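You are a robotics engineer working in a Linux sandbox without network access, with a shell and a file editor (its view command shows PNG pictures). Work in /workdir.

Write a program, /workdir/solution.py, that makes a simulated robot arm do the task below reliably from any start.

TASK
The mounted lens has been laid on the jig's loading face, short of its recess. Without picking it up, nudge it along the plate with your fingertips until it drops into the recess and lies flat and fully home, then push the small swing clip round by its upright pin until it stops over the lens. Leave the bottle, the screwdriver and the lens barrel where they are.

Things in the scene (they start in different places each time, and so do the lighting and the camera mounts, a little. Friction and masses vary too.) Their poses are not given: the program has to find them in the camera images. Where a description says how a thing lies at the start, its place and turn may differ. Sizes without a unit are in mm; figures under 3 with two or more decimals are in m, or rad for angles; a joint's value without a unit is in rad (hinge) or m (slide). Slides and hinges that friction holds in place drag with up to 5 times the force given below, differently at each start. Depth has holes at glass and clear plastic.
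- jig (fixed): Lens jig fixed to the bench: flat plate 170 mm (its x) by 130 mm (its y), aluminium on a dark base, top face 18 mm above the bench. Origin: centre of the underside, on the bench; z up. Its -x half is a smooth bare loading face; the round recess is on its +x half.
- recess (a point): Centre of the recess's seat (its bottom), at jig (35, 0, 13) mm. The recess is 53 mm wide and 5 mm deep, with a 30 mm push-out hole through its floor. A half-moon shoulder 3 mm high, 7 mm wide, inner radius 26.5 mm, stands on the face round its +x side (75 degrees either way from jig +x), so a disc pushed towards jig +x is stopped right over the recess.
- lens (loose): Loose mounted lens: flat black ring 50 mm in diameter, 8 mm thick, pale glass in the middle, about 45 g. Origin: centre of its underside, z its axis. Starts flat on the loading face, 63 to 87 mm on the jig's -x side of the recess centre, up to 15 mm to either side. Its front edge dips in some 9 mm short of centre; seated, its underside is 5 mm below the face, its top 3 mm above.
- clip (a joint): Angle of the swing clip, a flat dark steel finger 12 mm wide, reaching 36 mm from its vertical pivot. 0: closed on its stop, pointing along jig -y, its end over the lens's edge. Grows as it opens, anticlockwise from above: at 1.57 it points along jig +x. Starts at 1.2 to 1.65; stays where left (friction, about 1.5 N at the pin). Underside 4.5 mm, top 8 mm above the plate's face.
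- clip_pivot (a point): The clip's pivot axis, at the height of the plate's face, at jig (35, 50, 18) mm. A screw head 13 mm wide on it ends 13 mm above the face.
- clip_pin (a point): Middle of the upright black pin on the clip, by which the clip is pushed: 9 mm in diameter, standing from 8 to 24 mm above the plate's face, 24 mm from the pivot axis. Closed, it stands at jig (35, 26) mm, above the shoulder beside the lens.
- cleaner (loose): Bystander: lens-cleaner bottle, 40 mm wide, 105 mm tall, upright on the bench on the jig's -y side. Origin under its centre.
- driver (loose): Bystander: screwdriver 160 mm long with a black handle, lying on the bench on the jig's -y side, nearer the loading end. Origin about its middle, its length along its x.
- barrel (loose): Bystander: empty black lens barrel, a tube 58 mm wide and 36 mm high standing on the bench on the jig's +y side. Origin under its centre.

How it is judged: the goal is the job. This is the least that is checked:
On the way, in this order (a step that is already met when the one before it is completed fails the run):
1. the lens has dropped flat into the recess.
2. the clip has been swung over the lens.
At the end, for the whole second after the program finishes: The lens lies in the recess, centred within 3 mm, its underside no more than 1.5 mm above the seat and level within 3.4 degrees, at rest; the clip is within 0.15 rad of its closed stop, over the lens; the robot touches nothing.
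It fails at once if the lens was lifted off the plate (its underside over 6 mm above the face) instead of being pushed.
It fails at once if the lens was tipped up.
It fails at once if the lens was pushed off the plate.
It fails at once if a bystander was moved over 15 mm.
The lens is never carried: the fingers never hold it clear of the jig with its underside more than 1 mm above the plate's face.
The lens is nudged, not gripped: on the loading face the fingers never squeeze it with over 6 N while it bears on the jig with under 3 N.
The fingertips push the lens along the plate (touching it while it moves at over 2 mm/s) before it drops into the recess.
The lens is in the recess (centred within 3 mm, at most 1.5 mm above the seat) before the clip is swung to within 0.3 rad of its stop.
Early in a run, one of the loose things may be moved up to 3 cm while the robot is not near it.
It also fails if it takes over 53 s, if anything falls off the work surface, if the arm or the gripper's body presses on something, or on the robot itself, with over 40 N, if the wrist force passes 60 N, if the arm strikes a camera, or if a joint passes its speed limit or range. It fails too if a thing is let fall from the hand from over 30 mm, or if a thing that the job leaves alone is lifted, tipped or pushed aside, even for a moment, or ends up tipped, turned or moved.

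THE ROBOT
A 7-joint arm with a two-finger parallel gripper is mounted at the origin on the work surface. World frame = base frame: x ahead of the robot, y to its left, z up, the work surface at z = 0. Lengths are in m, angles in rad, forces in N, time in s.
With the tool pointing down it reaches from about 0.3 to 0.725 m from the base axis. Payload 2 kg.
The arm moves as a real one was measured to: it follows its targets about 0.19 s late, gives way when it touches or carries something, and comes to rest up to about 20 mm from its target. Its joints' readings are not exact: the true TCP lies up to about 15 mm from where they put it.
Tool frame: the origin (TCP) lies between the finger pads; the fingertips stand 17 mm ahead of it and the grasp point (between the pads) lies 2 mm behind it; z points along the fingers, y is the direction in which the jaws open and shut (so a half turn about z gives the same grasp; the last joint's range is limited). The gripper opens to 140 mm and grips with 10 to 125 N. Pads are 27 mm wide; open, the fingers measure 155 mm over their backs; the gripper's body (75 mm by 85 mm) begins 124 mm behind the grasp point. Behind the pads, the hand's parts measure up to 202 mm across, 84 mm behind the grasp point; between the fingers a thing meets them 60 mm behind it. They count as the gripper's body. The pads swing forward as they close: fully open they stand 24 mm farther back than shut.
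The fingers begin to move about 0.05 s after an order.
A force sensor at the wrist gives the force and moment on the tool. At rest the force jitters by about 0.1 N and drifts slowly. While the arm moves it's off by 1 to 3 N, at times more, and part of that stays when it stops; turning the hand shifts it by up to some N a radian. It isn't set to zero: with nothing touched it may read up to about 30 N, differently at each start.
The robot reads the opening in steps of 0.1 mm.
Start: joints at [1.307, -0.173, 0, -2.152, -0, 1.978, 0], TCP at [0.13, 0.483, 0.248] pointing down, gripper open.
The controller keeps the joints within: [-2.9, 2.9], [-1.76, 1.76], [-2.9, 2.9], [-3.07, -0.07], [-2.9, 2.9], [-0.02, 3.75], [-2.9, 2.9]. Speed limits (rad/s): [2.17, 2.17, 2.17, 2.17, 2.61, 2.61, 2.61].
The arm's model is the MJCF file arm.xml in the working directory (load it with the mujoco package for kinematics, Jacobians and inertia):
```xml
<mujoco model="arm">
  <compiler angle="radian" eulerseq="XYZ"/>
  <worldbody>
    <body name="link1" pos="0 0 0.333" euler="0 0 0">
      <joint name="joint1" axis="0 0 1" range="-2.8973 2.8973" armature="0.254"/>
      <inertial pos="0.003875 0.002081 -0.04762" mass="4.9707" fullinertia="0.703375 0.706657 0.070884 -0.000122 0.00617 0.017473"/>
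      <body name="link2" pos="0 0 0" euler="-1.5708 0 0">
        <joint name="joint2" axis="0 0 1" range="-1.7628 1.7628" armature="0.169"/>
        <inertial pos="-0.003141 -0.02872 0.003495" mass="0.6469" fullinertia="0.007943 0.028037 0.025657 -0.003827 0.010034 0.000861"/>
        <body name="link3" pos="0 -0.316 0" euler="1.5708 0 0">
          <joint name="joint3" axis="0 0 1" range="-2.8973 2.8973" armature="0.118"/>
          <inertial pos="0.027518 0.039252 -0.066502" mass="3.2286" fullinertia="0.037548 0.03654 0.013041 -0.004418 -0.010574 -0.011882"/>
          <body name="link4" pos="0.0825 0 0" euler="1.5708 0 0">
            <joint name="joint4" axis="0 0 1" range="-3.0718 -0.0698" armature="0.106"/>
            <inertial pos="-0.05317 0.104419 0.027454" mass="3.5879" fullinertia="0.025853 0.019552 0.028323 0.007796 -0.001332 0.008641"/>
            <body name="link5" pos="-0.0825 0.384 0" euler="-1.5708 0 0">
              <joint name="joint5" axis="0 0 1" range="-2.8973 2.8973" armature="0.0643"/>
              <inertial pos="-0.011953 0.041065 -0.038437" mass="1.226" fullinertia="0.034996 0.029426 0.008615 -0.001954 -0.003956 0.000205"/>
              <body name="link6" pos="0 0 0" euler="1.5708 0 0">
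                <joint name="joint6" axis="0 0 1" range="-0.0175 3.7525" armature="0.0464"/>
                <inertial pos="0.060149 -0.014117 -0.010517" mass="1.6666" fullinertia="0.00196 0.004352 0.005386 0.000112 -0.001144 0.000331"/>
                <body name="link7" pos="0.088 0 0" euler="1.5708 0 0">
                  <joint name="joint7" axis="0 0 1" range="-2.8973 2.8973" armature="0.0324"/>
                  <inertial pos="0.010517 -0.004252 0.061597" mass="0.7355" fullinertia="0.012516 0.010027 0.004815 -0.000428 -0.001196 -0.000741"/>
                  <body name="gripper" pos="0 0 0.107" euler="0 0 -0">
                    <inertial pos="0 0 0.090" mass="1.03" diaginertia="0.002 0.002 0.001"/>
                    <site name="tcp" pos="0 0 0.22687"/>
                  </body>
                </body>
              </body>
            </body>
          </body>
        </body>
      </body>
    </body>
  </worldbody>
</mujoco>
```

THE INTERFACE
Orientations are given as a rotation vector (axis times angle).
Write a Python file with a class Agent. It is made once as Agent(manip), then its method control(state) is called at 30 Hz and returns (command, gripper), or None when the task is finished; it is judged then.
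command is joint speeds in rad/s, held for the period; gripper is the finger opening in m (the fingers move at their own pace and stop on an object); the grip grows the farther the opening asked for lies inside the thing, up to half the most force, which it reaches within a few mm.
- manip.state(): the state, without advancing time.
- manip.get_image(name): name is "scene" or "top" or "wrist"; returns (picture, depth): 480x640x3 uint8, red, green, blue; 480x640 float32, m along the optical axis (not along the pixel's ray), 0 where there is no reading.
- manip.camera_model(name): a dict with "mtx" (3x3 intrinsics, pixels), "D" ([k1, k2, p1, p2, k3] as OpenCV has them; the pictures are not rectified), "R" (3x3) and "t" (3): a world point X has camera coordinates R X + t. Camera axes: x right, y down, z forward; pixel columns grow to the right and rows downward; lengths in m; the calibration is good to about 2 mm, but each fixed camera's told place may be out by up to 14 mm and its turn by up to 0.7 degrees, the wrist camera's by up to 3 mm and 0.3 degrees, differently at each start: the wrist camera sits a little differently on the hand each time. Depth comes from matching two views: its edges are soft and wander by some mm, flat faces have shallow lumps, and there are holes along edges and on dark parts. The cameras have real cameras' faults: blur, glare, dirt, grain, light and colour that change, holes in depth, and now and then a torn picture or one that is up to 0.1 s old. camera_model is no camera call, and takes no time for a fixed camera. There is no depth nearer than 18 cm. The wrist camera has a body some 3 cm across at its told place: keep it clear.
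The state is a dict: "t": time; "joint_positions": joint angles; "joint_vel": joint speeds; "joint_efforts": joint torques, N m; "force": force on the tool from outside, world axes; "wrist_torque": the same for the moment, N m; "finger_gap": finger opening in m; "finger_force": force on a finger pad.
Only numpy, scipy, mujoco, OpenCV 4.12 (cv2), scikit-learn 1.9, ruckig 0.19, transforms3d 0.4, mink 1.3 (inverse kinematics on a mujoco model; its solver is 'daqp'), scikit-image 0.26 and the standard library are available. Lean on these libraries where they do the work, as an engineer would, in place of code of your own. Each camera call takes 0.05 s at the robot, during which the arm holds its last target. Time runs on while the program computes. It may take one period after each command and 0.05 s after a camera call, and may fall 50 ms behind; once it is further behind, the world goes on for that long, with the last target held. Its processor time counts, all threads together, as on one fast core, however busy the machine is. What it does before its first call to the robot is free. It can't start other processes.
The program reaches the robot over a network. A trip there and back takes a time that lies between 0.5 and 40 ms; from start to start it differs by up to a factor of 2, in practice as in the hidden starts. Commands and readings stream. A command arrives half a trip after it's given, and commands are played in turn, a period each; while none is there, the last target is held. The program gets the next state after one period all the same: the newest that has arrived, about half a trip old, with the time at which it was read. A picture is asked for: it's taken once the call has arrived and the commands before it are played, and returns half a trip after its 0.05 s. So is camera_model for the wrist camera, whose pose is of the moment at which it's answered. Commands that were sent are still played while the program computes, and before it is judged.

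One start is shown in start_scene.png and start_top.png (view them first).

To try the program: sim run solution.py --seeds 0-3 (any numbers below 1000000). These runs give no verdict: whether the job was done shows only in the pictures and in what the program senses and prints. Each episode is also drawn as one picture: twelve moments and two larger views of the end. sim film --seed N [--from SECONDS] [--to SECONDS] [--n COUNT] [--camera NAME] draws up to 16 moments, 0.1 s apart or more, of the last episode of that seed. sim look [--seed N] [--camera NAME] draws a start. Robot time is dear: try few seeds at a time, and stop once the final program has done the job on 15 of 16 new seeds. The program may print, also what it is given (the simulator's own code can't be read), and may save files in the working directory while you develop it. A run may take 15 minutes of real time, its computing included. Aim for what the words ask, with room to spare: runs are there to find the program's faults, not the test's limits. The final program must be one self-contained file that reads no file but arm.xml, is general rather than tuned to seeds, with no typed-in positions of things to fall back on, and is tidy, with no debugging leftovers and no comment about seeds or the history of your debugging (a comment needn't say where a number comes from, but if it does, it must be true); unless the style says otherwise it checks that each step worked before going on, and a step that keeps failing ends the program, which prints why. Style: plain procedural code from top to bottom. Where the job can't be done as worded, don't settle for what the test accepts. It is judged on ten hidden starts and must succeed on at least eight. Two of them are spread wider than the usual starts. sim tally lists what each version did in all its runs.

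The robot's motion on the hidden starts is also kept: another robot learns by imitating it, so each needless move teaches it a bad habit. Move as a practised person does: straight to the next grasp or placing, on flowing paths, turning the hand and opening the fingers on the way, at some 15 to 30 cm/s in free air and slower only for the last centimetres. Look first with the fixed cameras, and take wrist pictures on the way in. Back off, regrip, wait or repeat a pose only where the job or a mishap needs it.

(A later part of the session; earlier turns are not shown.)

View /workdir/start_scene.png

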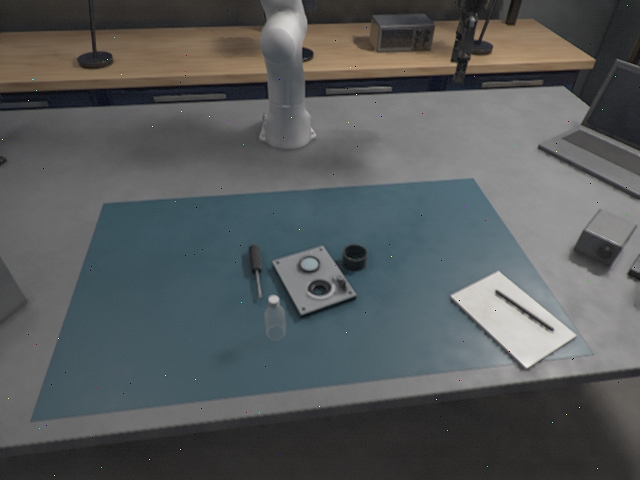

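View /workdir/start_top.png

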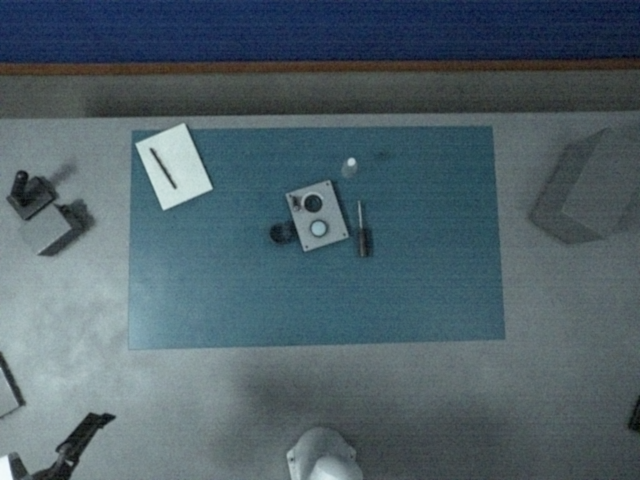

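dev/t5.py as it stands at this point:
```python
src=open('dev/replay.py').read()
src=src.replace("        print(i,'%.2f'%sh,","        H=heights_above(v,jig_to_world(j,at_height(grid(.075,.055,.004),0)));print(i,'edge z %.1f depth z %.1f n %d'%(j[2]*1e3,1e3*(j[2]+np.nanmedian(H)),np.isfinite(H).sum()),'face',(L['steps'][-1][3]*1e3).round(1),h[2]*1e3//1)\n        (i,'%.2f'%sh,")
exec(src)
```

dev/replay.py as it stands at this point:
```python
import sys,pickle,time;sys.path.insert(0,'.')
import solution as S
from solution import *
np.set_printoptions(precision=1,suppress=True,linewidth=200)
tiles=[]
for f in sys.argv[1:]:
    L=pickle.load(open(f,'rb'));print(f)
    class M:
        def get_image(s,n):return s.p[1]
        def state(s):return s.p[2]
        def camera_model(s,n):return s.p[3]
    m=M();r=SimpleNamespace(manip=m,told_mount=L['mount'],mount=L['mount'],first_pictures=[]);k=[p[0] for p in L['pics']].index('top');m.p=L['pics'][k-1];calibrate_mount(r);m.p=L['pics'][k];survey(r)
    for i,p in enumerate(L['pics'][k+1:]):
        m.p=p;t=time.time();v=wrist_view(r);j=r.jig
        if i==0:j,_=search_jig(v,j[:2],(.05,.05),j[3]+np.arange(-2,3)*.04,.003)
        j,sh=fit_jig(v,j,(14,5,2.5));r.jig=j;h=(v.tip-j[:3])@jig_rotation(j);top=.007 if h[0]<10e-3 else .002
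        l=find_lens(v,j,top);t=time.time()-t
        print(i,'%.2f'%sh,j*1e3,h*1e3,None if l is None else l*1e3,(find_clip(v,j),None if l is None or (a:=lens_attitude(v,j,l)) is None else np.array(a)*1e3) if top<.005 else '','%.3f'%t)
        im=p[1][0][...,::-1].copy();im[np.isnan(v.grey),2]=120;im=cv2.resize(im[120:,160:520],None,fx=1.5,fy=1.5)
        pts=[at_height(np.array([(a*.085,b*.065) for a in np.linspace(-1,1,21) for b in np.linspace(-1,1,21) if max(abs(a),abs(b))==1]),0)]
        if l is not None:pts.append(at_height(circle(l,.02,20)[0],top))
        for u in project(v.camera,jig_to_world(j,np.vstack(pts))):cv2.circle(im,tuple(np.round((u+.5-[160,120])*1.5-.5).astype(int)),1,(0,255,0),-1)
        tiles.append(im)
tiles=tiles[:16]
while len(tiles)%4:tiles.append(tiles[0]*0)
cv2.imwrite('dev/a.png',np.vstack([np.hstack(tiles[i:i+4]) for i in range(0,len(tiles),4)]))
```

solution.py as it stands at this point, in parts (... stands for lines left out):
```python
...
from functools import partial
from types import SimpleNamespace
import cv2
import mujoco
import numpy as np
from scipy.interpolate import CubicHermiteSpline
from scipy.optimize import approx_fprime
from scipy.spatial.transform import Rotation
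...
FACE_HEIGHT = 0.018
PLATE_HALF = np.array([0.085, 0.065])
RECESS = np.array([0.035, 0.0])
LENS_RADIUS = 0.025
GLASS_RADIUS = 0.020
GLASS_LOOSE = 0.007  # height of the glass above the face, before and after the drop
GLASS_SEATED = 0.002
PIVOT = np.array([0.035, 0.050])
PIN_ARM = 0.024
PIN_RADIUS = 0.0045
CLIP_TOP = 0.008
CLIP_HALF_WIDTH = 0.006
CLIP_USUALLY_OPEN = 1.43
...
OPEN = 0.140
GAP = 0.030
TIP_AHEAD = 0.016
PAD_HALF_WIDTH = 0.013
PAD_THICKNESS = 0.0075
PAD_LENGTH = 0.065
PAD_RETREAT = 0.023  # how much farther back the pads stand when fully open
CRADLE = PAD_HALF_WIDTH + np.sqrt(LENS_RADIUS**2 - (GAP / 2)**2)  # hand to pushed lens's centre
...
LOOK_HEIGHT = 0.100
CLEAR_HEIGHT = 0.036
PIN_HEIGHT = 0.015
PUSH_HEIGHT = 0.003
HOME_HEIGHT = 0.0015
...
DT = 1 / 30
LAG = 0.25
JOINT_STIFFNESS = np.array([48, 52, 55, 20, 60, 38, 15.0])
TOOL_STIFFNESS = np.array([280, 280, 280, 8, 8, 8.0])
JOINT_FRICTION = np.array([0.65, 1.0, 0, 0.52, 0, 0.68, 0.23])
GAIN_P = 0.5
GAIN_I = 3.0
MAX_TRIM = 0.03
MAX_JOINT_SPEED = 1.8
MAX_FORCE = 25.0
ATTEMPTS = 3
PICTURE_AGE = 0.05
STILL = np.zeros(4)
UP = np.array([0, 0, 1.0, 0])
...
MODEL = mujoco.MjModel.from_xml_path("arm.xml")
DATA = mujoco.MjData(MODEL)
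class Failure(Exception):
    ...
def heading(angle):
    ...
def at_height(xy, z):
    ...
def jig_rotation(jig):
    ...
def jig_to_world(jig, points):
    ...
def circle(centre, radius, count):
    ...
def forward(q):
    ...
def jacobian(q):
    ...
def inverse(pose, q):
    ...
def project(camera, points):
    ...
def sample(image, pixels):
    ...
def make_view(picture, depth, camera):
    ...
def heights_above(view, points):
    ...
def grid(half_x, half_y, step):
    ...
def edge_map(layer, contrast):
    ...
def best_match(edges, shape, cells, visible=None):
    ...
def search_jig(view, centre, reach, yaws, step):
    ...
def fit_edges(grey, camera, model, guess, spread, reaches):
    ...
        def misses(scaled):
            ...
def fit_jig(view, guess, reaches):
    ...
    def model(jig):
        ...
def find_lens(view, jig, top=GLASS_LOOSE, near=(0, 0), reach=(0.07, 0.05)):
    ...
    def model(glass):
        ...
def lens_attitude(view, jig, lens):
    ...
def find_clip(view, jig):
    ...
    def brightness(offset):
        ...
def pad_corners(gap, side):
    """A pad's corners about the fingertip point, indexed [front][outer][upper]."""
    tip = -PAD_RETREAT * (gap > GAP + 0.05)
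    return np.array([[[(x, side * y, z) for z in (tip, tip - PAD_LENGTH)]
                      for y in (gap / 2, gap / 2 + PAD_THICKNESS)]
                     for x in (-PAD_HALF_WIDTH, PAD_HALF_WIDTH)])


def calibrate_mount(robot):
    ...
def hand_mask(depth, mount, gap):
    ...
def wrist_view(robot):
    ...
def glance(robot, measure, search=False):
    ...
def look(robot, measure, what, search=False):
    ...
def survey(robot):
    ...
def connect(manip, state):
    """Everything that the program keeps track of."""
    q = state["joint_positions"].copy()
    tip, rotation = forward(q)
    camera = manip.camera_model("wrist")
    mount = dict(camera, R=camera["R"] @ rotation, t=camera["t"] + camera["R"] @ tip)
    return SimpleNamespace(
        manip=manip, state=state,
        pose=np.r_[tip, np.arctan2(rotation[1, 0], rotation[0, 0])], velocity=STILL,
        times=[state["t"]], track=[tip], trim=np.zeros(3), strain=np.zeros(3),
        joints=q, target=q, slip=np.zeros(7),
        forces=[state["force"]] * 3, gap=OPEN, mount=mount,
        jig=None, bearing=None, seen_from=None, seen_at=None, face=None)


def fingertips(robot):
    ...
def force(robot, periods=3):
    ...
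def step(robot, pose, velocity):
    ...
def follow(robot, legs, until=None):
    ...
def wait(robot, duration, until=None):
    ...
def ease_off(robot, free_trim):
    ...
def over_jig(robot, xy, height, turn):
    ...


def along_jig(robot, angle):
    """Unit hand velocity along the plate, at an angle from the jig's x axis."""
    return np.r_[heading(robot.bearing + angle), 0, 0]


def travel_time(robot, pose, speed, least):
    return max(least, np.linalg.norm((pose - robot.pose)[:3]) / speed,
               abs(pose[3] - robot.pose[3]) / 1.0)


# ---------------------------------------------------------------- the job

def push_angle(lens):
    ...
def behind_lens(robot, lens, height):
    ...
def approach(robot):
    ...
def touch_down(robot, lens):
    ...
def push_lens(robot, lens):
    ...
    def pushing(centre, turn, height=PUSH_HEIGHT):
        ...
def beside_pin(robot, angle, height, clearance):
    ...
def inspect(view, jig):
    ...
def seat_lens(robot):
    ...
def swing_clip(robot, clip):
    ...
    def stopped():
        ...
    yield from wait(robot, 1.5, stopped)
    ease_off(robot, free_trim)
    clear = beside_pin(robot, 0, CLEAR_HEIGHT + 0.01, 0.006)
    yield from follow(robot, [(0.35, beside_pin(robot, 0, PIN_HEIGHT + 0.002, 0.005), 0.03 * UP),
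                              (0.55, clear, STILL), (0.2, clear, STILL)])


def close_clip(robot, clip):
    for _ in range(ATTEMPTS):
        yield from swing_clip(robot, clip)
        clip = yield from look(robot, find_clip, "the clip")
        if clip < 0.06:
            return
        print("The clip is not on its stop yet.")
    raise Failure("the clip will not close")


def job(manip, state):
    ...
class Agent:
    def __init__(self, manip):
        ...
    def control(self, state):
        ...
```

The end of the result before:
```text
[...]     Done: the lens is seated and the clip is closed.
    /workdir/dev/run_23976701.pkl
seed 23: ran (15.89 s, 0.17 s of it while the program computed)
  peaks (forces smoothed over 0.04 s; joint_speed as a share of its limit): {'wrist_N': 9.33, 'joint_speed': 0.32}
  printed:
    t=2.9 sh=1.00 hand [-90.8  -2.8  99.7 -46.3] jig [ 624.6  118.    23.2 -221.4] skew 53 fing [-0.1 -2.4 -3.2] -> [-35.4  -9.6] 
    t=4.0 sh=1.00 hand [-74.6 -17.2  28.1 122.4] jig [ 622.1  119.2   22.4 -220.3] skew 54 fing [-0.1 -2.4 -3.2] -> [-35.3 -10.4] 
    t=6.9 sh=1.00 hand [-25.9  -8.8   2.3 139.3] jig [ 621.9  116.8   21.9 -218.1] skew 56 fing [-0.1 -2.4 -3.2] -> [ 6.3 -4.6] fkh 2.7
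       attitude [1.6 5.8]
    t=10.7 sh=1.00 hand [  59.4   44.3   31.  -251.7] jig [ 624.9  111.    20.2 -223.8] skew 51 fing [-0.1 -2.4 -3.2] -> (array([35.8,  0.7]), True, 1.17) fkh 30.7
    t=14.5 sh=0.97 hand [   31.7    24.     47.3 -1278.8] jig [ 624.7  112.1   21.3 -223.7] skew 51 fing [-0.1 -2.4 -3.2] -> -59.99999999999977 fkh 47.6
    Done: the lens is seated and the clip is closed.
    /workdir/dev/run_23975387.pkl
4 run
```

```bash
cd /workdir; cat > dev/t6.py <<'E'
src=open('dev/replay.py').read()
src=src.replace("        im=p[1][0]","""        if i>=3:
            c=find_clip(v,j);A=0 if c<.5 else c;al,ac=heading(A-np.pi/2),heading(A)
            ctr=project(v.camera,jig_to_world(j,at_height(PIVOT+.015*al,.01))).astype(int)-45
            o=cv2.resize(p[1][0][ctr[1]:ctr[1]+90,ctr[0]:ctr[0]+90,::-1],None,fx=5,fy=5,interpolation=cv2.INTER_CUBIC);o=(255*(o/255.)**.6).astype('u1')
            for P,col in((at_height(circle(PIVOT,.0065,12)[0],.013),(255,0,0)),(at_height(circle(PIVOT+.024*al,.0045,12)[0],.024),(0,0,255)),(at_height([PIVOT+r*al+s*.006*ac for r in np.arange(.008,.033,.004) for s in(-1,1)],.008),(0,255,0))):
                for u in project(v.camera,jig_to_world(j,P)):cv2.circle(o,tuple(np.round((u+.5-ctr)*5-.5).astype(int)),1,col,-1)
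            cv2.putText(o,'%.2f'%c,(5,25),0,.8,(0,255,255),2);tiles.append(o)
        continue
        im=p[1][0]""")
exec(src)
E
python dev/t6.py dev/run_238566.pkl dev/run_23975589.pkl dev/run_23939116.pkl dev/run_237309.pkl dev/run_23975387.pkl dev/run_23976701.pkl>/dev/null
```

View /workdir/dev/a.png

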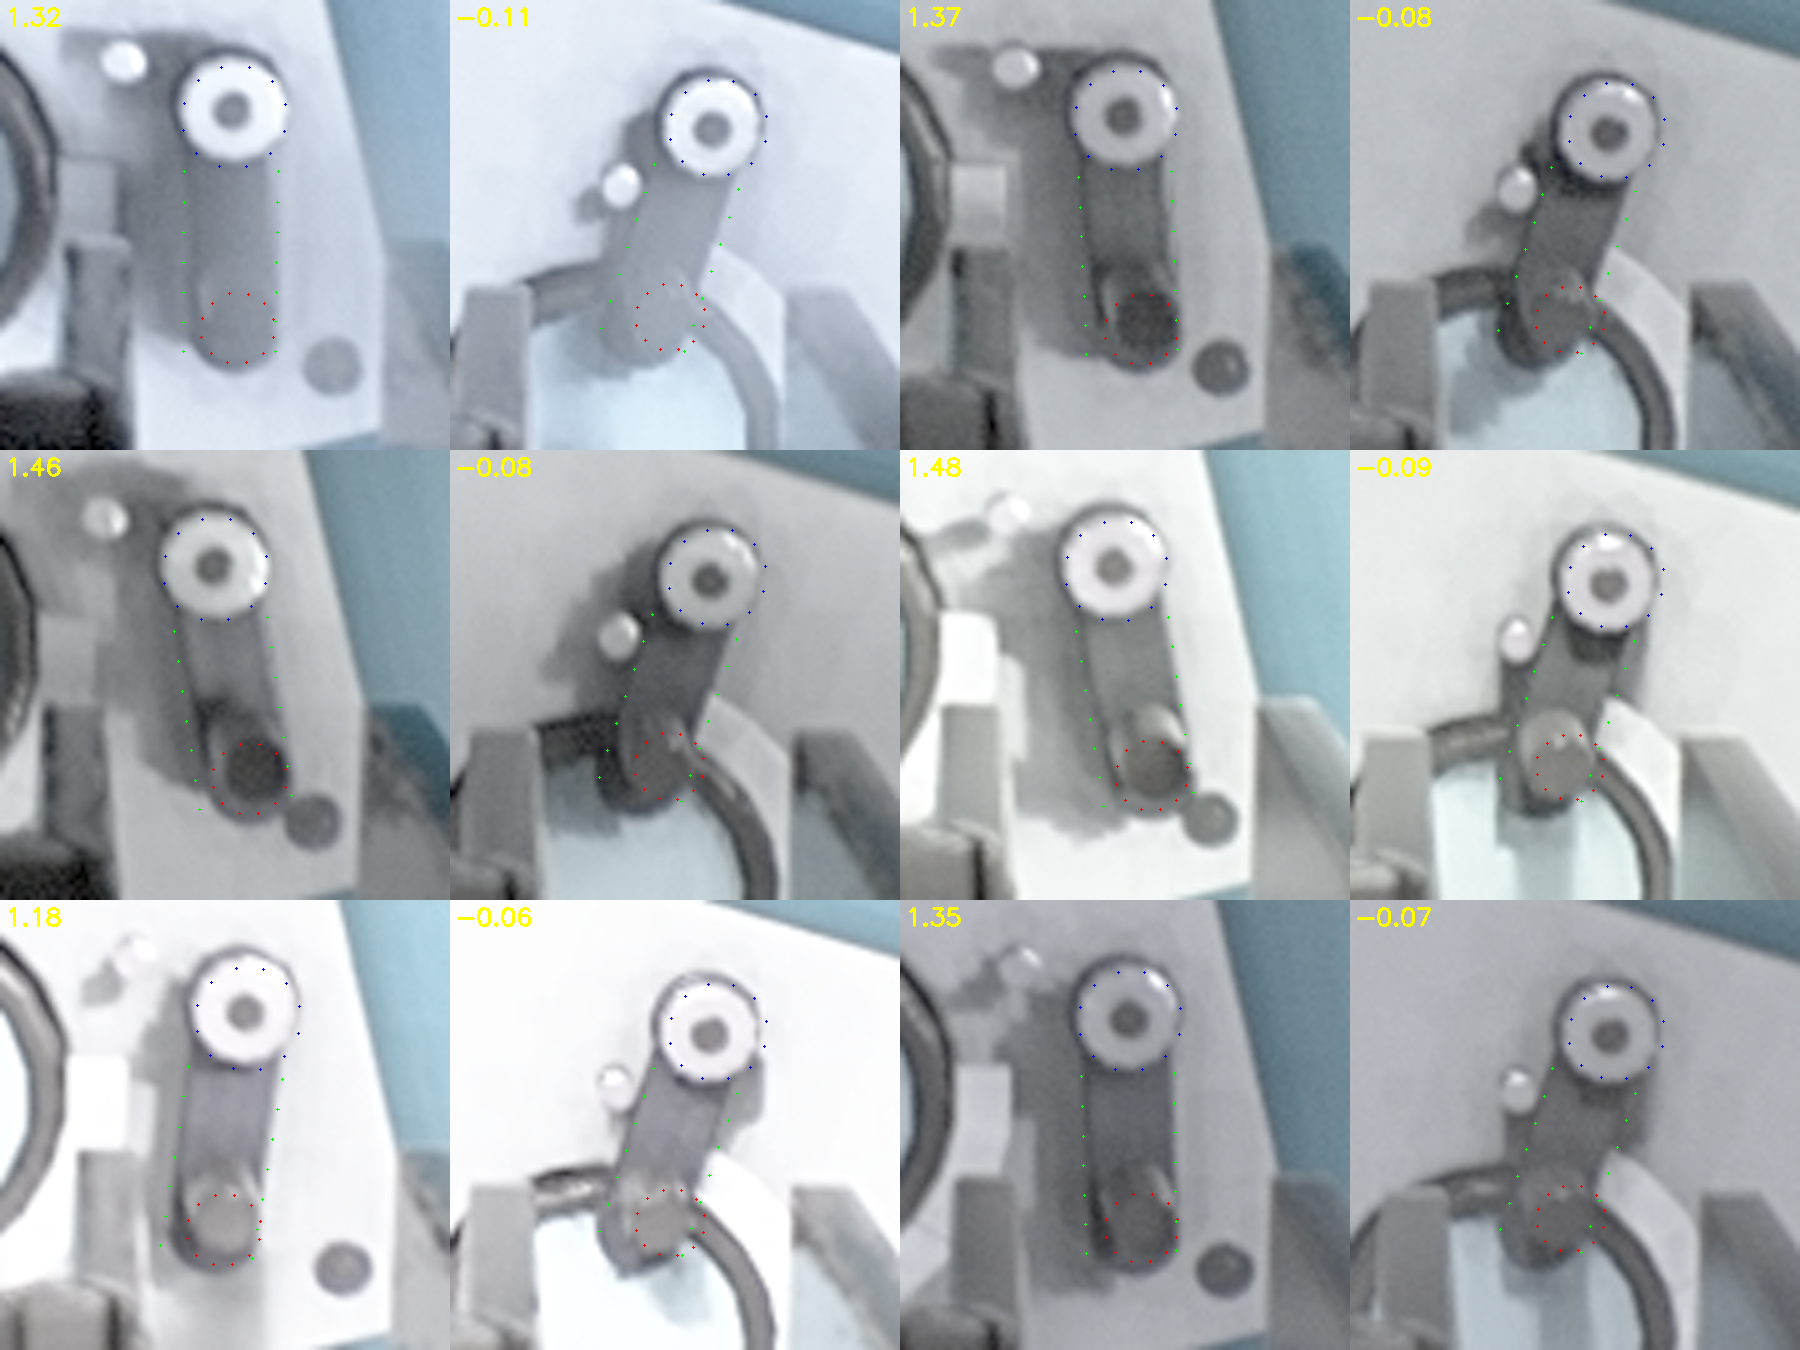

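```bash
cd /workdir; python - <<'E'
exec(open('dev/ed.py').read())
rep("if clip < 0.06:","if clip < 0.03:  # the reading errs towards shut by up to about 0.1")
rep('''def close_clip(robot, clip):
''','''def close_clip(robot, clip):
    """Swing the clip until the wrist camera shows it on its stop."""
''')
save()
E
cat solution.py dev/hook.py - > dev/fault.py <<'E'
_pl,_sc,_bp=push_lens,swing_clip,beside_pin;_n=[0,0]
def push_lens(robot,lens):
    global RECESS
    _n[0]+=1;R=RECESS
    if _n[0]==1:RECESS=R-[.0065,0]
    yield from _pl(robot,lens)
    RECESS=R
def swing_clip(robot,clip):
    global beside_pin
    _n[1]+=1
    if _n[1]==1:beside_pin=lambda r,a,h,c:_bp(r,max(a,.3),h,c)
    yield from _sc(robot,clip)
    beside_pin=_bp
E
timeout 1000 sim run dev/fault.py --seeds 24-25; sed -n '/^# -* the job/,$p' solution.py
```

```text
seed 24: ran (26.53 s, 0.14 s of it while the program computed)
  peaks (forces smoothed over 0.04 s; joint_speed as a share of its limit): {'wrist_N': 5.61, 'joint_speed': 0.45}
  printed:
    t=3.6 sh=1.00 hand [-91.3  31.   96.1 -46. ] jig [ 534.  -135.4   23.5  254.9] skew 41 fing [-3.5  0.3  0.2] -> [-47.   -0.7] 
    t=4.7 sh=1.00 hand [-85.1  -2.1  29.5  -0.4] jig [ 532.2 -134.3   21.7  256.2] skew 43 fing [-3.5  0.3  0.2] -> [-46.9  -1.1] 
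    t=7.9 sh=1.00 hand [-33.2  -1.3   2.5  17.1] jig [ 534.  -135.5   22.   256.4] skew 43 fing [-3.5  0.3  0.2] -> [-1.2 -1.3] fkh 3.0
       attitude [  4.1 103. ]
    t=11.3 sh=1.00 hand [  57.8   43.9   33.3 -256.3] jig [ 539.  -139.4   21.6  252.7] skew 39 fing [-3.5  0.3  0.2] -> (array([33. ,  0.3]), False, 1.46) fkh 33.2
    The lens is not seated yet.
    t=12.9 sh=1.00 hand [ -3.9   3.7  28.  -66.2] jig [ 534.9 -137.7   22.1  256.1] skew 42 fing [-3.5  0.3  0.2] -> [31.7 -0.3] fkh 29.1
       attitude [1.7 4.7]
    t=17.5 sh=1.00 hand [  57.9   42.9   32.6 -256.2] jig [ 538.7 -139.2   22.6  253.1] skew 39 fing [-3.5  0.3  0.2] -> (array([35.5,  0.2]), True, 1.44) fkh 33.2
    t=21.8 sh=1.00 hand [   40.7    22.5    47.7 -1058.2] jig [ 537.4 -139.3   22.7  253.5] skew 40 fing [-3.5  0.3  0.2] -> 220.00000000000048 fkh 48.6
    The clip is not on its stop yet.
    t=25.2 sh=0.98 hand [   32.4    22.3    47.7 -1273.9] jig [ 537.2 -138.5   22.6  253.5] skew 40 fing [-3.5  0.3  0.2] -> -79.99999999999979 fkh 48.4
    Done: the lens is seated and the clip is closed.
    /workdir/dev/run_24067757.pkl
seed 25: ran (26.07 s, 0.15 s of it while the program computed)
  peaks (forces smoothed over 0.04 s; joint_speed as a share of its limit): {'wrist_N': 9.19, 'joint_speed': 0.42}
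  printed:
    t=3.6 sh=1.00 hand [-97.5  10.8  99.  -35.7] jig [ 569.4 -124.4   21.5   87.1] skew 39 fing [ 0.  -0.2 -1.3] -> [-19.7 -10.4] 
    t=4.9 sh=1.00 hand [-57.9 -18.6  27.8 173.6] jig [ 568.2 -124.2   19.9   91.1] skew 43 fing [ 0.  -0.2 -1.3] -> [-19.8 -11. ] 
    t=7.3 sh=1.00 hand [-31.6 -13.    2.9 205.8] jig [ 568.5 -124.1   22.    91.9] skew 43 fing [ 0.  -0.2 -1.3] -> [-0.2 -7.4] fkh 3.2
       attitude [  4.3 120.2]
    t=10.8 sh=1.00 hand [  58.6   44.8   33.1 -250. ] jig [ 572.8 -129.4   20.9   85.4] skew 37 fing [ 0.  -0.2 -1.3] -> (array([33.5,  1.4]), False, 1.34) fkh 32.6
    The lens is not seated yet.
    t=12.3 sh=1.00 hand [  -3.4   12.5   29.5 -283.1] jig [ 570.2 -126.8   20.9   88.5] skew 40 fing [ 0.  -0.2 -1.3] -> [32.4  0.8] fkh 29.3
       attitude [1.6 3.7]
    t=17.2 sh=1.00 hand [  58.8   43.9   32.5 -261.4] jig [ 573.  -129.4   21.    86.4] skew 38 fing [ 0.  -0.2 -1.3] -> (array([35.9,  0.2]), True, 1.33) fkh 32.1
    t=21.1 sh=1.00 hand [   41.6    22.7    49.2 -1059.9] jig [ 571.3 -129.1   21.    86.9] skew 38 fing [ 0.  -0.2 -1.3] -> 350.00000000000057 fkh 48.6
    The clip is not on its stop yet.
    t=24.7 sh=1.00 hand [   32.7    22.6    48.5 -1275.6] jig [ 571.2 -128.4   21.1   87. ] skew 39 fing [ 0.  -0.2 -1.3] -> -79.99999999999979 fkh 48.0
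    Done: the lens is seated and the clip is closed.
    /workdir/dev/run_24069382.pkl
seed 24 drawn, picture: /workdir/pics/film_33_24.png
seed 25 drawn, picture: /workdir/pics/film_33_25.png
2 run
# ---------------------------------------------------------------- the job

def push_angle(lens):
    """Direction of the push, kept within the shoulder's opening."""
    to_recess = RECESS - lens
    return np.clip(np.arctan2(to_recess[1], max(to_recess[0], 0.005)), -0.6, 0.6)


def behind_lens(robot, lens, height):
    angle = push_angle(lens)
    return over_jig(robot, lens - (CRADLE + 0.006) * heading(angle), height, angle)


def approach(robot):
    """Fly in over the loading end, look between the open fingers, and return the lens's place."""
    hover = behind_lens(robot, np.array([-PLATE_HALF[0] / 2, 0]), LOOK_HEIGHT)
    yield from follow(robot, [(travel_time(robot, hover, 0.22, 1.0), hover, -0.08 * UP),
                              (0.15, hover - 0.012 * UP, -0.08 * UP)])
    lens = yield from look(robot, find_lens, "the jig and the lens", search=True)
    robot.gap = GAP
    return lens


def touch_down(robot, lens):
    """Come down behind the lens until the fingertips feel the plate; return the lens's place."""
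    for _ in range(ATTEMPTS):
        above = behind_lens(robot, lens, 0.028)
        yield from follow(robot, [(travel_time(robot, above, 0.075, 0.6), above, -0.035 * UP),
                                  (0.2, above - 0.006 * UP, -0.025 * UP)])
        lens = yield from look(robot, partial(find_lens, near=lens, reach=(0.035, 0.035)), "the lens")
        # Be in line well before the fingertips pass the lens's top.
        lined_up = behind_lens(robot, lens, 0.012)
        yield from follow(robot, [(travel_time(robot, lined_up, 0.025, 0.4), lined_up, -0.02 * UP)])
        if lens[0] - LENS_RADIUS < -PLATE_HALF[0] + 0.003:
            # The pads hang over the plate's end, with nothing to feel: go by the seen height.
            yield from follow(robot, [(0.7, behind_lens(robot, lens, PUSH_HEIGHT), STILL)])
            return lens
        free = force(robot, 6)
        touched = yield from follow(robot, [(0.55, behind_lens(robot, lens, 0.002), -0.013 * UP),
                                            (1.0, behind_lens(robot, lens, -0.010), -0.012 * UP)],
                                    lambda: (force(robot, 2) - free)[2] > 2.5)
        ease_off(robot, robot.trim)
        if touched and robot.pose[2] < behind_lens(robot, lens, 0.005)[2]:
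            robot.face = robot.pose[2]
            return lens
        print("The fingertips did not meet the plate where it was seen.")
    raise Failure("the fingertips cannot get down behind the lens")


def push_lens(robot, lens):
    """Slide the lens just over the plate to the shoulder, then let go of it."""
    angle = push_angle(lens)
    last = np.clip(angle, -0.2, 0.2)
    forwards = along_jig(robot, last)

    def pushing(centre, turn, height=PUSH_HEIGHT):
        return over_jig(robot, centre - CRADLE * heading(turn), height, turn)

    yield from follow(robot, [(0.35, pushing(lens - 0.003 * heading(angle), angle),
                               0.02 * along_jig(robot, angle))])
    aim = RECESS
    brink = RECESS - 0.020 * heading(last)
    if lens[0] < brink[0] - 0.02:
        pose = pushing(brink, last)
        yield from follow(robot, [(travel_time(robot, pose, 0.045, 0.5), pose, 0.03 * forwards)])
        # By now the lens has settled between the fingers: aim by where it really sits.
        lens = glance(robot, partial(find_lens, near=brink, reach=(0.025, 0.025)))
        if lens is not None:
            cradled = robot.seen_at[:2] + CRADLE * heading(robot.seen_at[3])
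            aim = RECESS - np.clip(lens - cradled, -0.003, 0.003)
    pose = pushing(aim - 0.003 * heading(last), last, HOME_HEIGHT)
    if (pose - robot.pose) @ forwards > 0.002:
        yield from follow(robot, [(travel_time(robot, pose, 0.022, 0.2), pose, 0.012 * forwards)])
    free = force(robot, 10)
    home = pushing(aim + 0.002 * heading(last), last, HOME_HEIGHT)
    yield from follow(robot, [(1.2, home + 0.005 * forwards, 0.008 * forwards)],
                      lambda: ((free - force(robot)) @ forwards[:3] > 2.5
                               or (fingertips(robot) - home[:3]) @ forwards[:3] > 0))
    # Draw back before rising, or the pads would drag the lens's edge up with them.
    ease_off(robot, robot.trim)
    yield from follow(robot, [(0.35, robot.pose - 0.006 * forwards + 0.002 * UP,
                               0.03 * UP - 0.01 * forwards)])


def beside_pin(robot, angle, height, clearance):
    """Hand pose with the clip's pin between the pads, the pushing pad a clearance behind it."""
    pin = PIVOT + (PIN_ARM + 0.002) * heading(angle - np.pi / 2)  # wide of the pivot's screw
    facing = 0.3 + 0.7 * angle  # the pad stays roughly square to the pin's path
    return over_jig(robot, pin - (GAP / 2 - PIN_RADIUS - clearance) * heading(facing), height,
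                    facing - np.pi / 2)


def inspect(view, jig):
    """The lens's place, whether it is seated, and the clip's angle; None if any is not seen."""
    lens, clip = find_lens(view, jig, GLASS_SEATED), find_clip(view, jig)
    if lens is None or clip is None:
        return None
    seated = np.linalg.norm(lens - RECESS) < 0.003
    attitude = lens_attitude(view, jig, lens)
    if seated and attitude is not None:
        seated = attitude[0] < GLASS_SEATED + 0.0018 and attitude[1] < 0.07
    return lens, seated, clip


def seat_lens(robot):
    """Push the lens home; end over the clip's pin and return the clip's angle."""
    lens = yield from approach(robot)
    for _ in range(ATTEMPTS):
        lens = yield from touch_down(robot, lens)
        yield from push_lens(robot, lens)
        over_pin = beside_pin(robot, CLIP_USUALLY_OPEN, CLEAR_HEIGHT, 0.008)
        across = (over_pin - robot.pose) * [1, 1, 0, 1]
        yield from follow(robot, [(0.45, robot.pose + 0.15 * across + 0.028 * UP, across + 0.05 * UP),
                                  (0.75, over_pin, -0.015 * UP),
                                  (0.2, over_pin - 0.003 * UP, -0.015 * UP)])
        lens, seated, clip = yield from look(robot, inspect, "the lens and the clip")
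        if seated:
            return clip
        print("The lens is not seated yet.")
        back = behind_lens(robot, lens, CLEAR_HEIGHT)
        yield from follow(robot, [(travel_time(robot, back, 0.1, 0.6), back, -0.03 * UP)])
    raise Failure("the lens will not drop into the recess")


def swing_clip(robot, clip):
    """Lower the fingers round the pin, lead it along its arc to the stop, and rise clear."""
    free_trim = robot.trim
    pose = beside_pin(robot, clip, PIN_HEIGHT, 0.005)
    legs = [(travel_time(robot, pose, 0.04, 0.55), pose, 0.012 * along_jig(robot, clip + np.pi))]
    angles = np.linspace(clip, -0.12, 7)
    rates = np.array([0.7, 1.1, 1.2, 1.2, 1.1, 0.7, 0.2])
    for k, angle in enumerate(angles):
        pose = beside_pin(robot, angle, PIN_HEIGHT, 0)
        tangent = (beside_pin(robot, angle - 0.01, PIN_HEIGHT, 0) - pose) / 0.01
        duration = 2 * (angles[k - 1] - angle) / (rates[k - 1] + rates[k]) if k else 0.3
        legs.append((max(duration, 0.1), pose, rates[k] * tangent))
    yield from follow(robot, legs)
    # The hand lags and the clip drags: keep leaning until the pin has stopped.
    closing = along_jig(robot, np.pi)
    progress = []

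    def stopped():
        progress.append(fingertips(robot) @ closing[:3])
        return len(progress) > 6 and progress[-1] - progress[-6] < 0.0003

    yield from wait(robot, 1.5, stopped)
    ease_off(robot, free_trim)
    clear = beside_pin(robot, 0, CLEAR_HEIGHT + 0.01, 0.006)
    yield from follow(robot, [(0.35, beside_pin(robot, 0, PIN_HEIGHT + 0.002, 0.005), 0.03 * UP),
                              (0.55, clear, STILL), (0.2, clear, STILL)])


def close_clip(robot, clip):
    """Swing the clip until the wrist camera shows it on its stop."""
    for _ in range(ATTEMPTS):
        yield from swing_clip(robot, clip)
        clip = yield from look(robot, find_clip, "the clip")
        if clip < 0.03:  # the reading errs towards shut by up to about 0.1
            return
        print("The clip is not on its stop yet.")
    raise Failure("the clip will not close")


def job(manip, state):
    robot = connect(manip, state)
    try:
        calibrate_mount(robot)
        survey(robot)
        clip = yield from seat_lens(robot)
        yield from close_clip(robot, clip)
        print("Done: the lens is seated and the clip is closed.")
    except Failure as failure:
        print(f"Stopped: {failure}.")
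        robot.velocity = STILL
        if robot.jig is not None:
            for _ in range(20):
                yield from step(robot, robot.pose + 0.06 * DT * UP, 0.06 * UP)


class Agent:
    def __init__(self, manip):
        self.manip = manip
        self.steps = None

    def control(self, state):
        try:
            if self.steps is None:
                self.steps = job(self.manip, state)
                return next(self.steps)
            return self.steps.send(state)
        except StopIteration:
            return None
```

```bash
cd /workdir; python - <<'E'
exec(open('dev/ed.py').read())
between("    seated = np.linalg.norm(lens - RECESS) < 0.003","def seat_lens",'''    attitude = lens_attitude(view, jig, lens)
    if attitude is None:  # without depth: a lens this far in has left the rim
        flat = lens[0] > RECESS[0] - 0.001
    else:
        flat = attitude[0] < GLASS_SEATED + 0.0012 and attitude[1] < 0.05
    return lens, flat and np.linalg.norm(lens - RECESS) < 0.003, clip


''')
rep("    tip = -PAD_RETREAT * (gap > GAP + 0.05)\n","    tip = np.interp(gap, (GAP, OPEN), (0, -PAD_RETREAT))\n")
rep('''        if seated:
            return clip
''','''        if seated:
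            print(f"The lens lies flat, {1000 * np.linalg.norm(lens - RECESS):.1f} mm off centre.")
            return clip
''')
rep('''about 0.1
            return
''','''about 0.1
            print(f"The clip is on its stop; it reads {clip:.2f} rad.")
            return
''')
rep('''        print("Done: the lens is seated and the clip is closed.")
''','')
rep('''        lens = yield from look(robot, partial(find_lens, near=lens, reach=(0.035, 0.035)), "the lens")
''','''        lens = yield from look(robot, partial(find_lens, near=lens, reach=(0.035, 0.035)),
                               "the lens")
''')
rep('''        yield from follow(robot, [(0.45, robot.pose + 0.15 * across + 0.028 * UP, across + 0.05 * UP),
''','''        risen = robot.pose + 0.15 * across + 0.028 * UP
        yield from follow(robot, [(0.45, risen, across + 0.05 * UP),
''')
rep('''def behind_lens(robot, lens, height):
''','''def behind_lens(robot, lens, height):
    """Hand pose lined up for the push, a little short of the lens."""
''')
rep('''def travel_time(robot, pose, speed, least):
''','''def travel_time(robot, pose, speed, least):
    """Time to reach a pose at a mean speed, turning the hand at no more than 1 rad/s."""
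''')
rep("abs(pose[3] - robot.pose[3]) / 1.0)","abs(pose[3] - robot.pose[3]))")
rep('''        jig=None, bearing=None, seen_from=None, seen_at=None, face=None)''','''        jig=None,  # pose as last seen
        bearing=None,  # the jig's turn as the top camera sees it
        seen_from=None,  # the fingertips at the last picture, by the joints
        seen_at=None,  # the hand's pose on the jig in that picture
        face=None)  # height of the plate's face, once felt''')
rep('''def job(manip, state):
''','''def job(manip, state):
    """The whole task, as a generator: it yields commands and is sent the next state."""
''')
save()
E
awk 'length>100' solution.py; timeout 3000 sim run solution.py --seeds 100-107
```

```text
seed 100: ran (16.15 s, 0.13 s of it while the program computed)
  peaks (forces smoothed over 0.04 s; joint_speed as a share of its limit): {'wrist_N': 7.51, 'joint_speed': 0.34}
  printed:
    The lens lies flat, 1.1 mm off centre.
    The clip is on its stop; it reads -0.04 rad.
seed 101: ran (16.14 s, 0.14 s of it while the program computed)
  peaks (forces smoothed over 0.04 s; joint_speed as a share of its limit): {'wrist_N': 6.12, 'joint_speed': 0.38}
  printed:
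    The lens lies flat, 1.4 mm off centre.
    The clip is on its stop; it reads -0.06 rad.
seed 102: ran (16.7 s, 0.15 s of it while the program computed)
  peaks (forces smoothed over 0.04 s; joint_speed as a share of its limit): {'wrist_N': 9.62, 'joint_speed': 0.45}
  printed:
    The lens lies flat, 1.4 mm off centre.
    The clip is on its stop; it reads -0.05 rad.
seed 103: ran (16.74 s, 0.16 s of it while the program computed)
  peaks (forces smoothed over 0.04 s; joint_speed as a share of its limit): {'wrist_N': 9.52, 'joint_speed': 0.45}
  printed:
    The lens lies flat, 1.3 mm off centre.
    The clip is on its stop; it reads -0.03 rad.
seed 104: ran (15.85 s, 0.17 s of it while the program computed)
  peaks (forces smoothed over 0.04 s; joint_speed as a share of its limit): {'wrist_N': 8.54, 'joint_speed': 0.33}
  printed:
    The lens lies flat, 1.1 mm off centre.
    The clip is on its stop; it reads -0.06 rad.
seed 105: ran (16.29 s, 0.14 s of it while the program computed)
  peaks (forces smoothed over 0.04 s; joint_speed as a share of its limit): {'wrist_N': 8.84, 'joint_speed': 0.35}
  printed:
    The lens lies flat, 1.1 mm off centre.
    The clip is on its stop; it reads -0.07 rad.
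seed 106: ran (17.07 s, 0.16 s of it while the program computed)
  peaks (forces smoothed over 0.04 s; joint_speed as a share of its limit): {'wrist_N': 7.5, 'joint_speed': 0.5}
  printed:
    The lens lies flat, 1.3 mm off centre.
    The clip is on its stop; it reads -0.06 rad.
seed 107: ran (16.55 s, 0.16 s of it while the program computed)
  peaks (forces smoothed over 0.04 s; joint_speed as a share of its limit): {'wrist_N': 9.46, 'joint_speed': 0.4}
  printed:
    The lens lies flat, 1.3 mm off centre.
    The clip is on its stop; it reads -0.06 rad.
seed 100 drawn, picture: /workdir/pics/film_41_100.png
seed 101 drawn, picture: /workdir/pics/film_41_101.png
seed 102 drawn, picture: /workdir/pics/film_41_102.png
seed 103 drawn, picture: /workdir/pics/film_41_103.png
seed 104 drawn, picture: /workdir/pics/film_41_104.png
seed 105 drawn, picture: /workdir/pics/film_41_105.png
seed 106 drawn, picture: /workdir/pics/film_41_106.png
seed 107 drawn, picture: /workdir/pics/film_41_107.png
8 run
```

```bash
cd /workdir; timeout 3000 sim run solution.py --seeds 108-115 | grep -v drawn; cat > dev/m.py <<'E'
import cv2,glob,numpy as np
T=[]
for s in range(100,116):
    im=cv2.imread(sorted(glob.glob(f'pics/film_*_{s}.png'))[-1])
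    a=cv2.resize(im[70:180,70:230],(240,165),interpolation=cv2.INTER_CUBIC);b=cv2.resize(im[520:630,970:1130],(240,165),interpolation=cv2.INTER_CUBIC)
    t=np.hstack([np.vstack([a,b]),im[760:1090,140:440]]);cv2.putText(t,str(s),(250,25),0,.8,(0,255,255),2);T.append(t)
cv2.imwrite('dev/a.png',np.vstack([np.hstack(T[i:i+4]) for i in range(0,16,4)]))
E
python dev/m.py; sim film --seed 106 --from 4.5 --to 15.5 --n 16 --camera wrist; sim tally
```

View /workdir/dev/a.png

```text
seed 108: ran (16.06 s, 0.17 s of it while the program computed)
  peaks (forces smoothed over 0.04 s; joint_speed as a share of its limit): {'wrist_N': 10.4, 'joint_speed': 0.33}
  printed:
    The lens lies flat, 1.1 mm off centre.
    The clip is on its stop; it reads -0.08 rad.
seed 109: ran (15.61 s, 0.17 s of it while the program computed)
  peaks (forces smoothed over 0.04 s; joint_speed as a share of its limit): {'wrist_N': 9.74, 'joint_speed': 0.34}
  printed:
    The lens lies flat, 1.1 mm off centre.
    The clip is on its stop; it reads -0.11 rad.
seed 110: ran (16.77 s, 0.12 s of it while the program computed)
  peaks (forces smoothed over 0.04 s; joint_speed as a share of its limit): {'wrist_N': 8.33, 'joint_speed': 0.35}
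  printed:
    The lens lies flat, 1.4 mm off centre.
    The clip is on its stop; it reads -0.06 rad.
seed 111: ran (16.37 s, 0.16 s of it while the program computed)
  peaks (forces smoothed over 0.04 s; joint_speed as a share of its limit): {'wrist_N': 6.59, 'joint_speed': 0.39}
  printed:
    The lens lies flat, 1.4 mm off centre.
    The clip is on its stop; it reads -0.06 rad.
seed 112: ran (16.46 s, 0.2 s of it while the program computed)
  peaks (forces smoothed over 0.04 s; joint_speed as a share of its limit): {'wrist_N': 9.21, 'joint_speed': 0.35}
  printed:
    The lens lies flat, 1.2 mm off centre.
    The clip is on its stop; it reads -0.06 rad.
seed 113: ran (17.35 s, 0.16 s of it while the program computed)
  peaks (forces smoothed over 0.04 s; joint_speed as a share of its limit): {'wrist_N': 8.69, 'joint_speed': 0.4}
  printed:
    The lens lies flat, 1.2 mm off centre.
    The clip is on its stop; it reads -0.07 rad.
seed 114: ran (17.04 s, 0.16 s of it while the program computed)
  peaks (forces smoothed over 0.04 s; joint_speed as a share of its limit): {'wrist_N': 8.56, 'joint_speed': 0.5}
  printed:
    The lens lies flat, 1.2 mm off centre.
    The clip is on its stop; it reads -0.08 rad.
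seed 115: ran (16.47 s, 0.17 s of it while the program computed)
  peaks (forces smoothed over 0.04 s; joint_speed as a share of its limit): {'wrist_N': 6.5, 'joint_speed': 0.37}
  printed:
    The lens lies flat, 1.7 mm off centre.
    The clip is on its stop; it reads -0.08 rad.
8 run
picture: /workdir/pics/part_0_106.png
version 1, dev/grab.py: 8 runs, on seeds 0-7; peak wrist force 0 N, highest fall 0 mm, largest shift of a thing to be left alone 0 mm
version 2, dev/explore.py: 1 runs, on seeds 2; peak wrist force 1 N, highest fall 0 mm, largest shift of a thing to be left alone 0 mm
version 3, dev/dbg.py: 1 runs, on seeds 2; peak wrist force 6 N, highest fall 0 mm, largest shift of a thing to be left alone 0 mm
version 4, dev/dbg.py: 4 runs, on seeds 3-6; peak wrist force 10 N, highest fall 0 mm, largest shift of a thing to be left alone 0 mm
version 5, dev/dbg.py: 4 runs, on seeds 4-7; peak wrist force 10 N, highest fall 0 mm, largest shift of a thing to be left alone 0 mm
version 6, dev/dbg.py: 8 runs, on seeds 10-17; peak wrist force 10 N, highest fall 0 mm, largest shift of a thing to be left alone 0 mm
version 7, dev/dbg.py: 5 runs, on seeds 12,20-23; peak wrist force 11 N, highest fall 0 mm, largest shift of a thing to be left alone 0 mm
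version 8, dev/fault.py: 2 runs, on seeds 24-25; peak wrist force 9 N, highest fall 0 mm, largest shift of a thing to be left alone 0 mm
version 9, solution.py as it stands: 16 runs, on seeds 100-115; peak wrist force 10 N, highest fall 0 mm, largest shift of a thing to be left alone 0 mm
```

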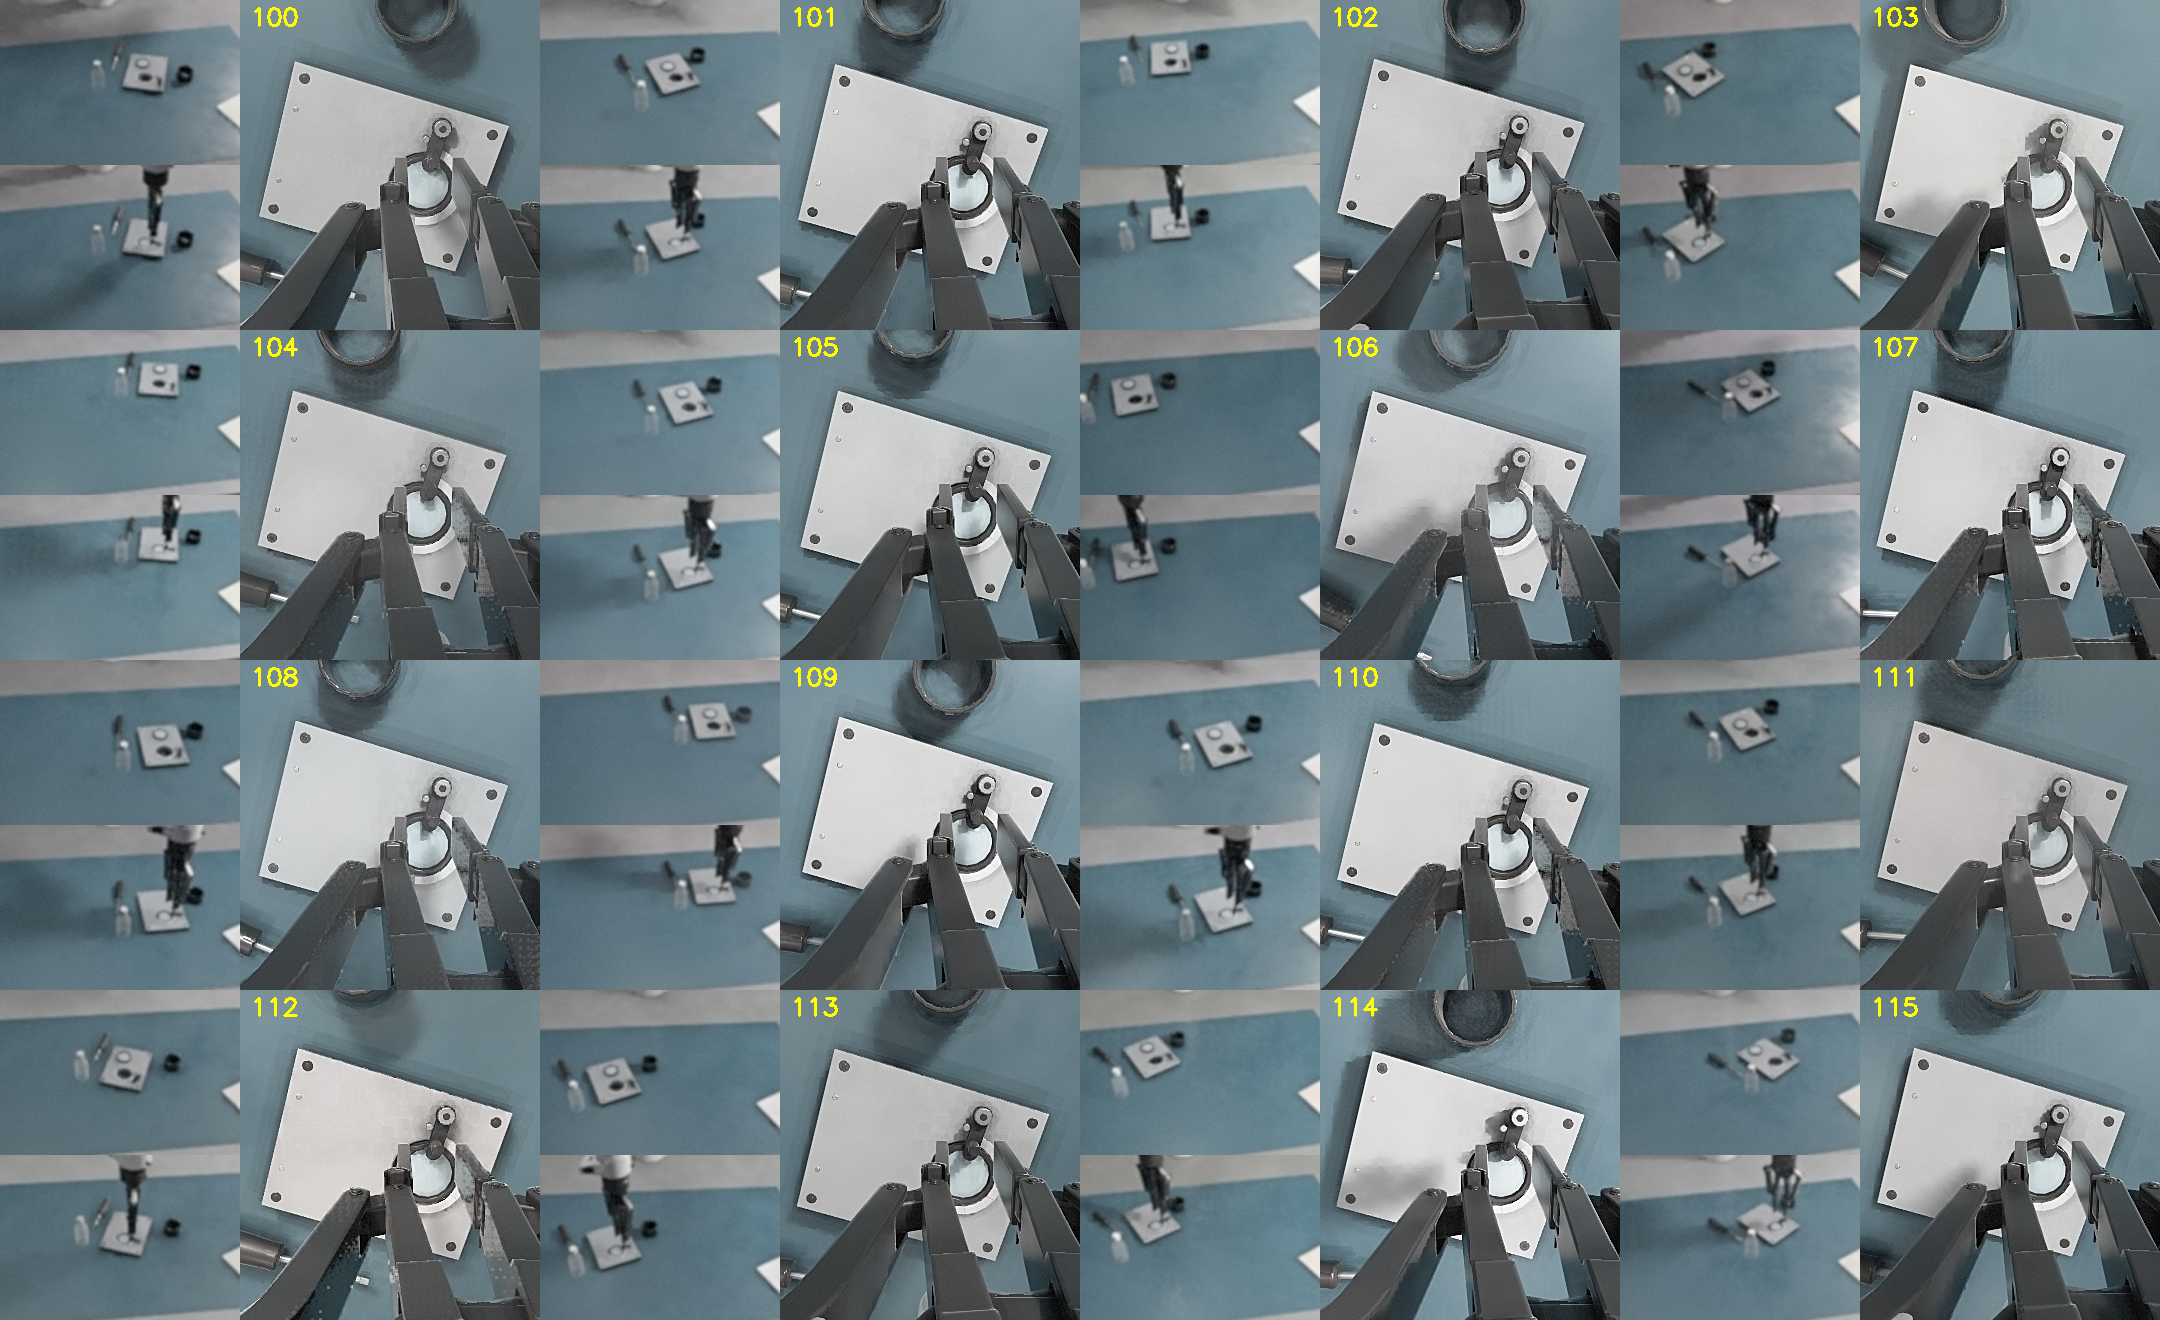

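View /workdir/pics/part_0_106.png

```bash
cd /workdir; grep -n -i -E "seed|debug|pickle|print\(|open\(" solution.py; wc -l solution.py
```

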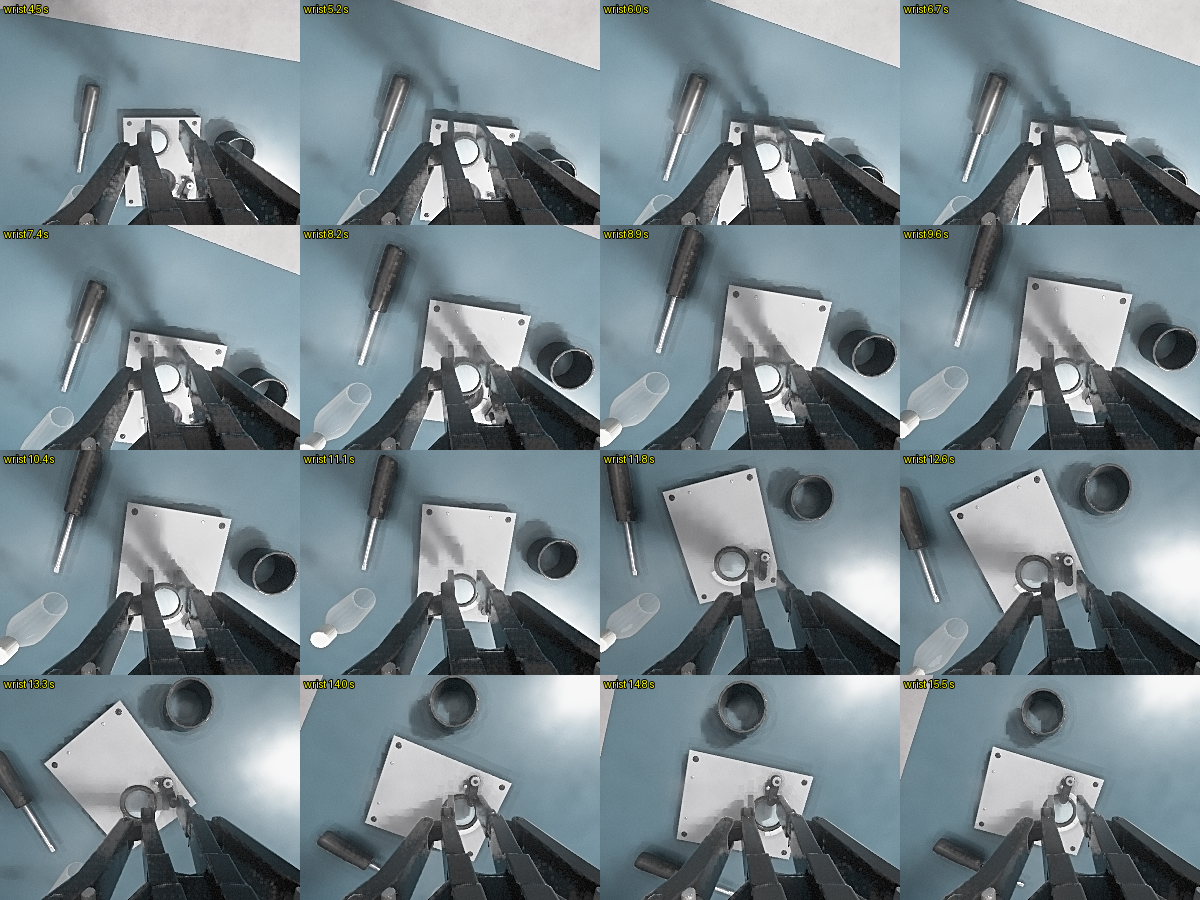

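```text
347:    print("The pads are hard to see; going by the wrist camera's told place.")
567:        print("The fingertips did not meet the plate where it was seen.")
641:            print(f"The lens lies flat, {1000 * np.linalg.norm(lens - RECESS):.1f} mm off centre.")
643:        print("The lens is not seated yet.")
683:            print(f"The clip is on its stop; it reads {clip:.2f} rad.")
685:        print("The clip is not on its stop yet.")
698:        print(f"Stopped: {failure}.")
717 solution.py
```

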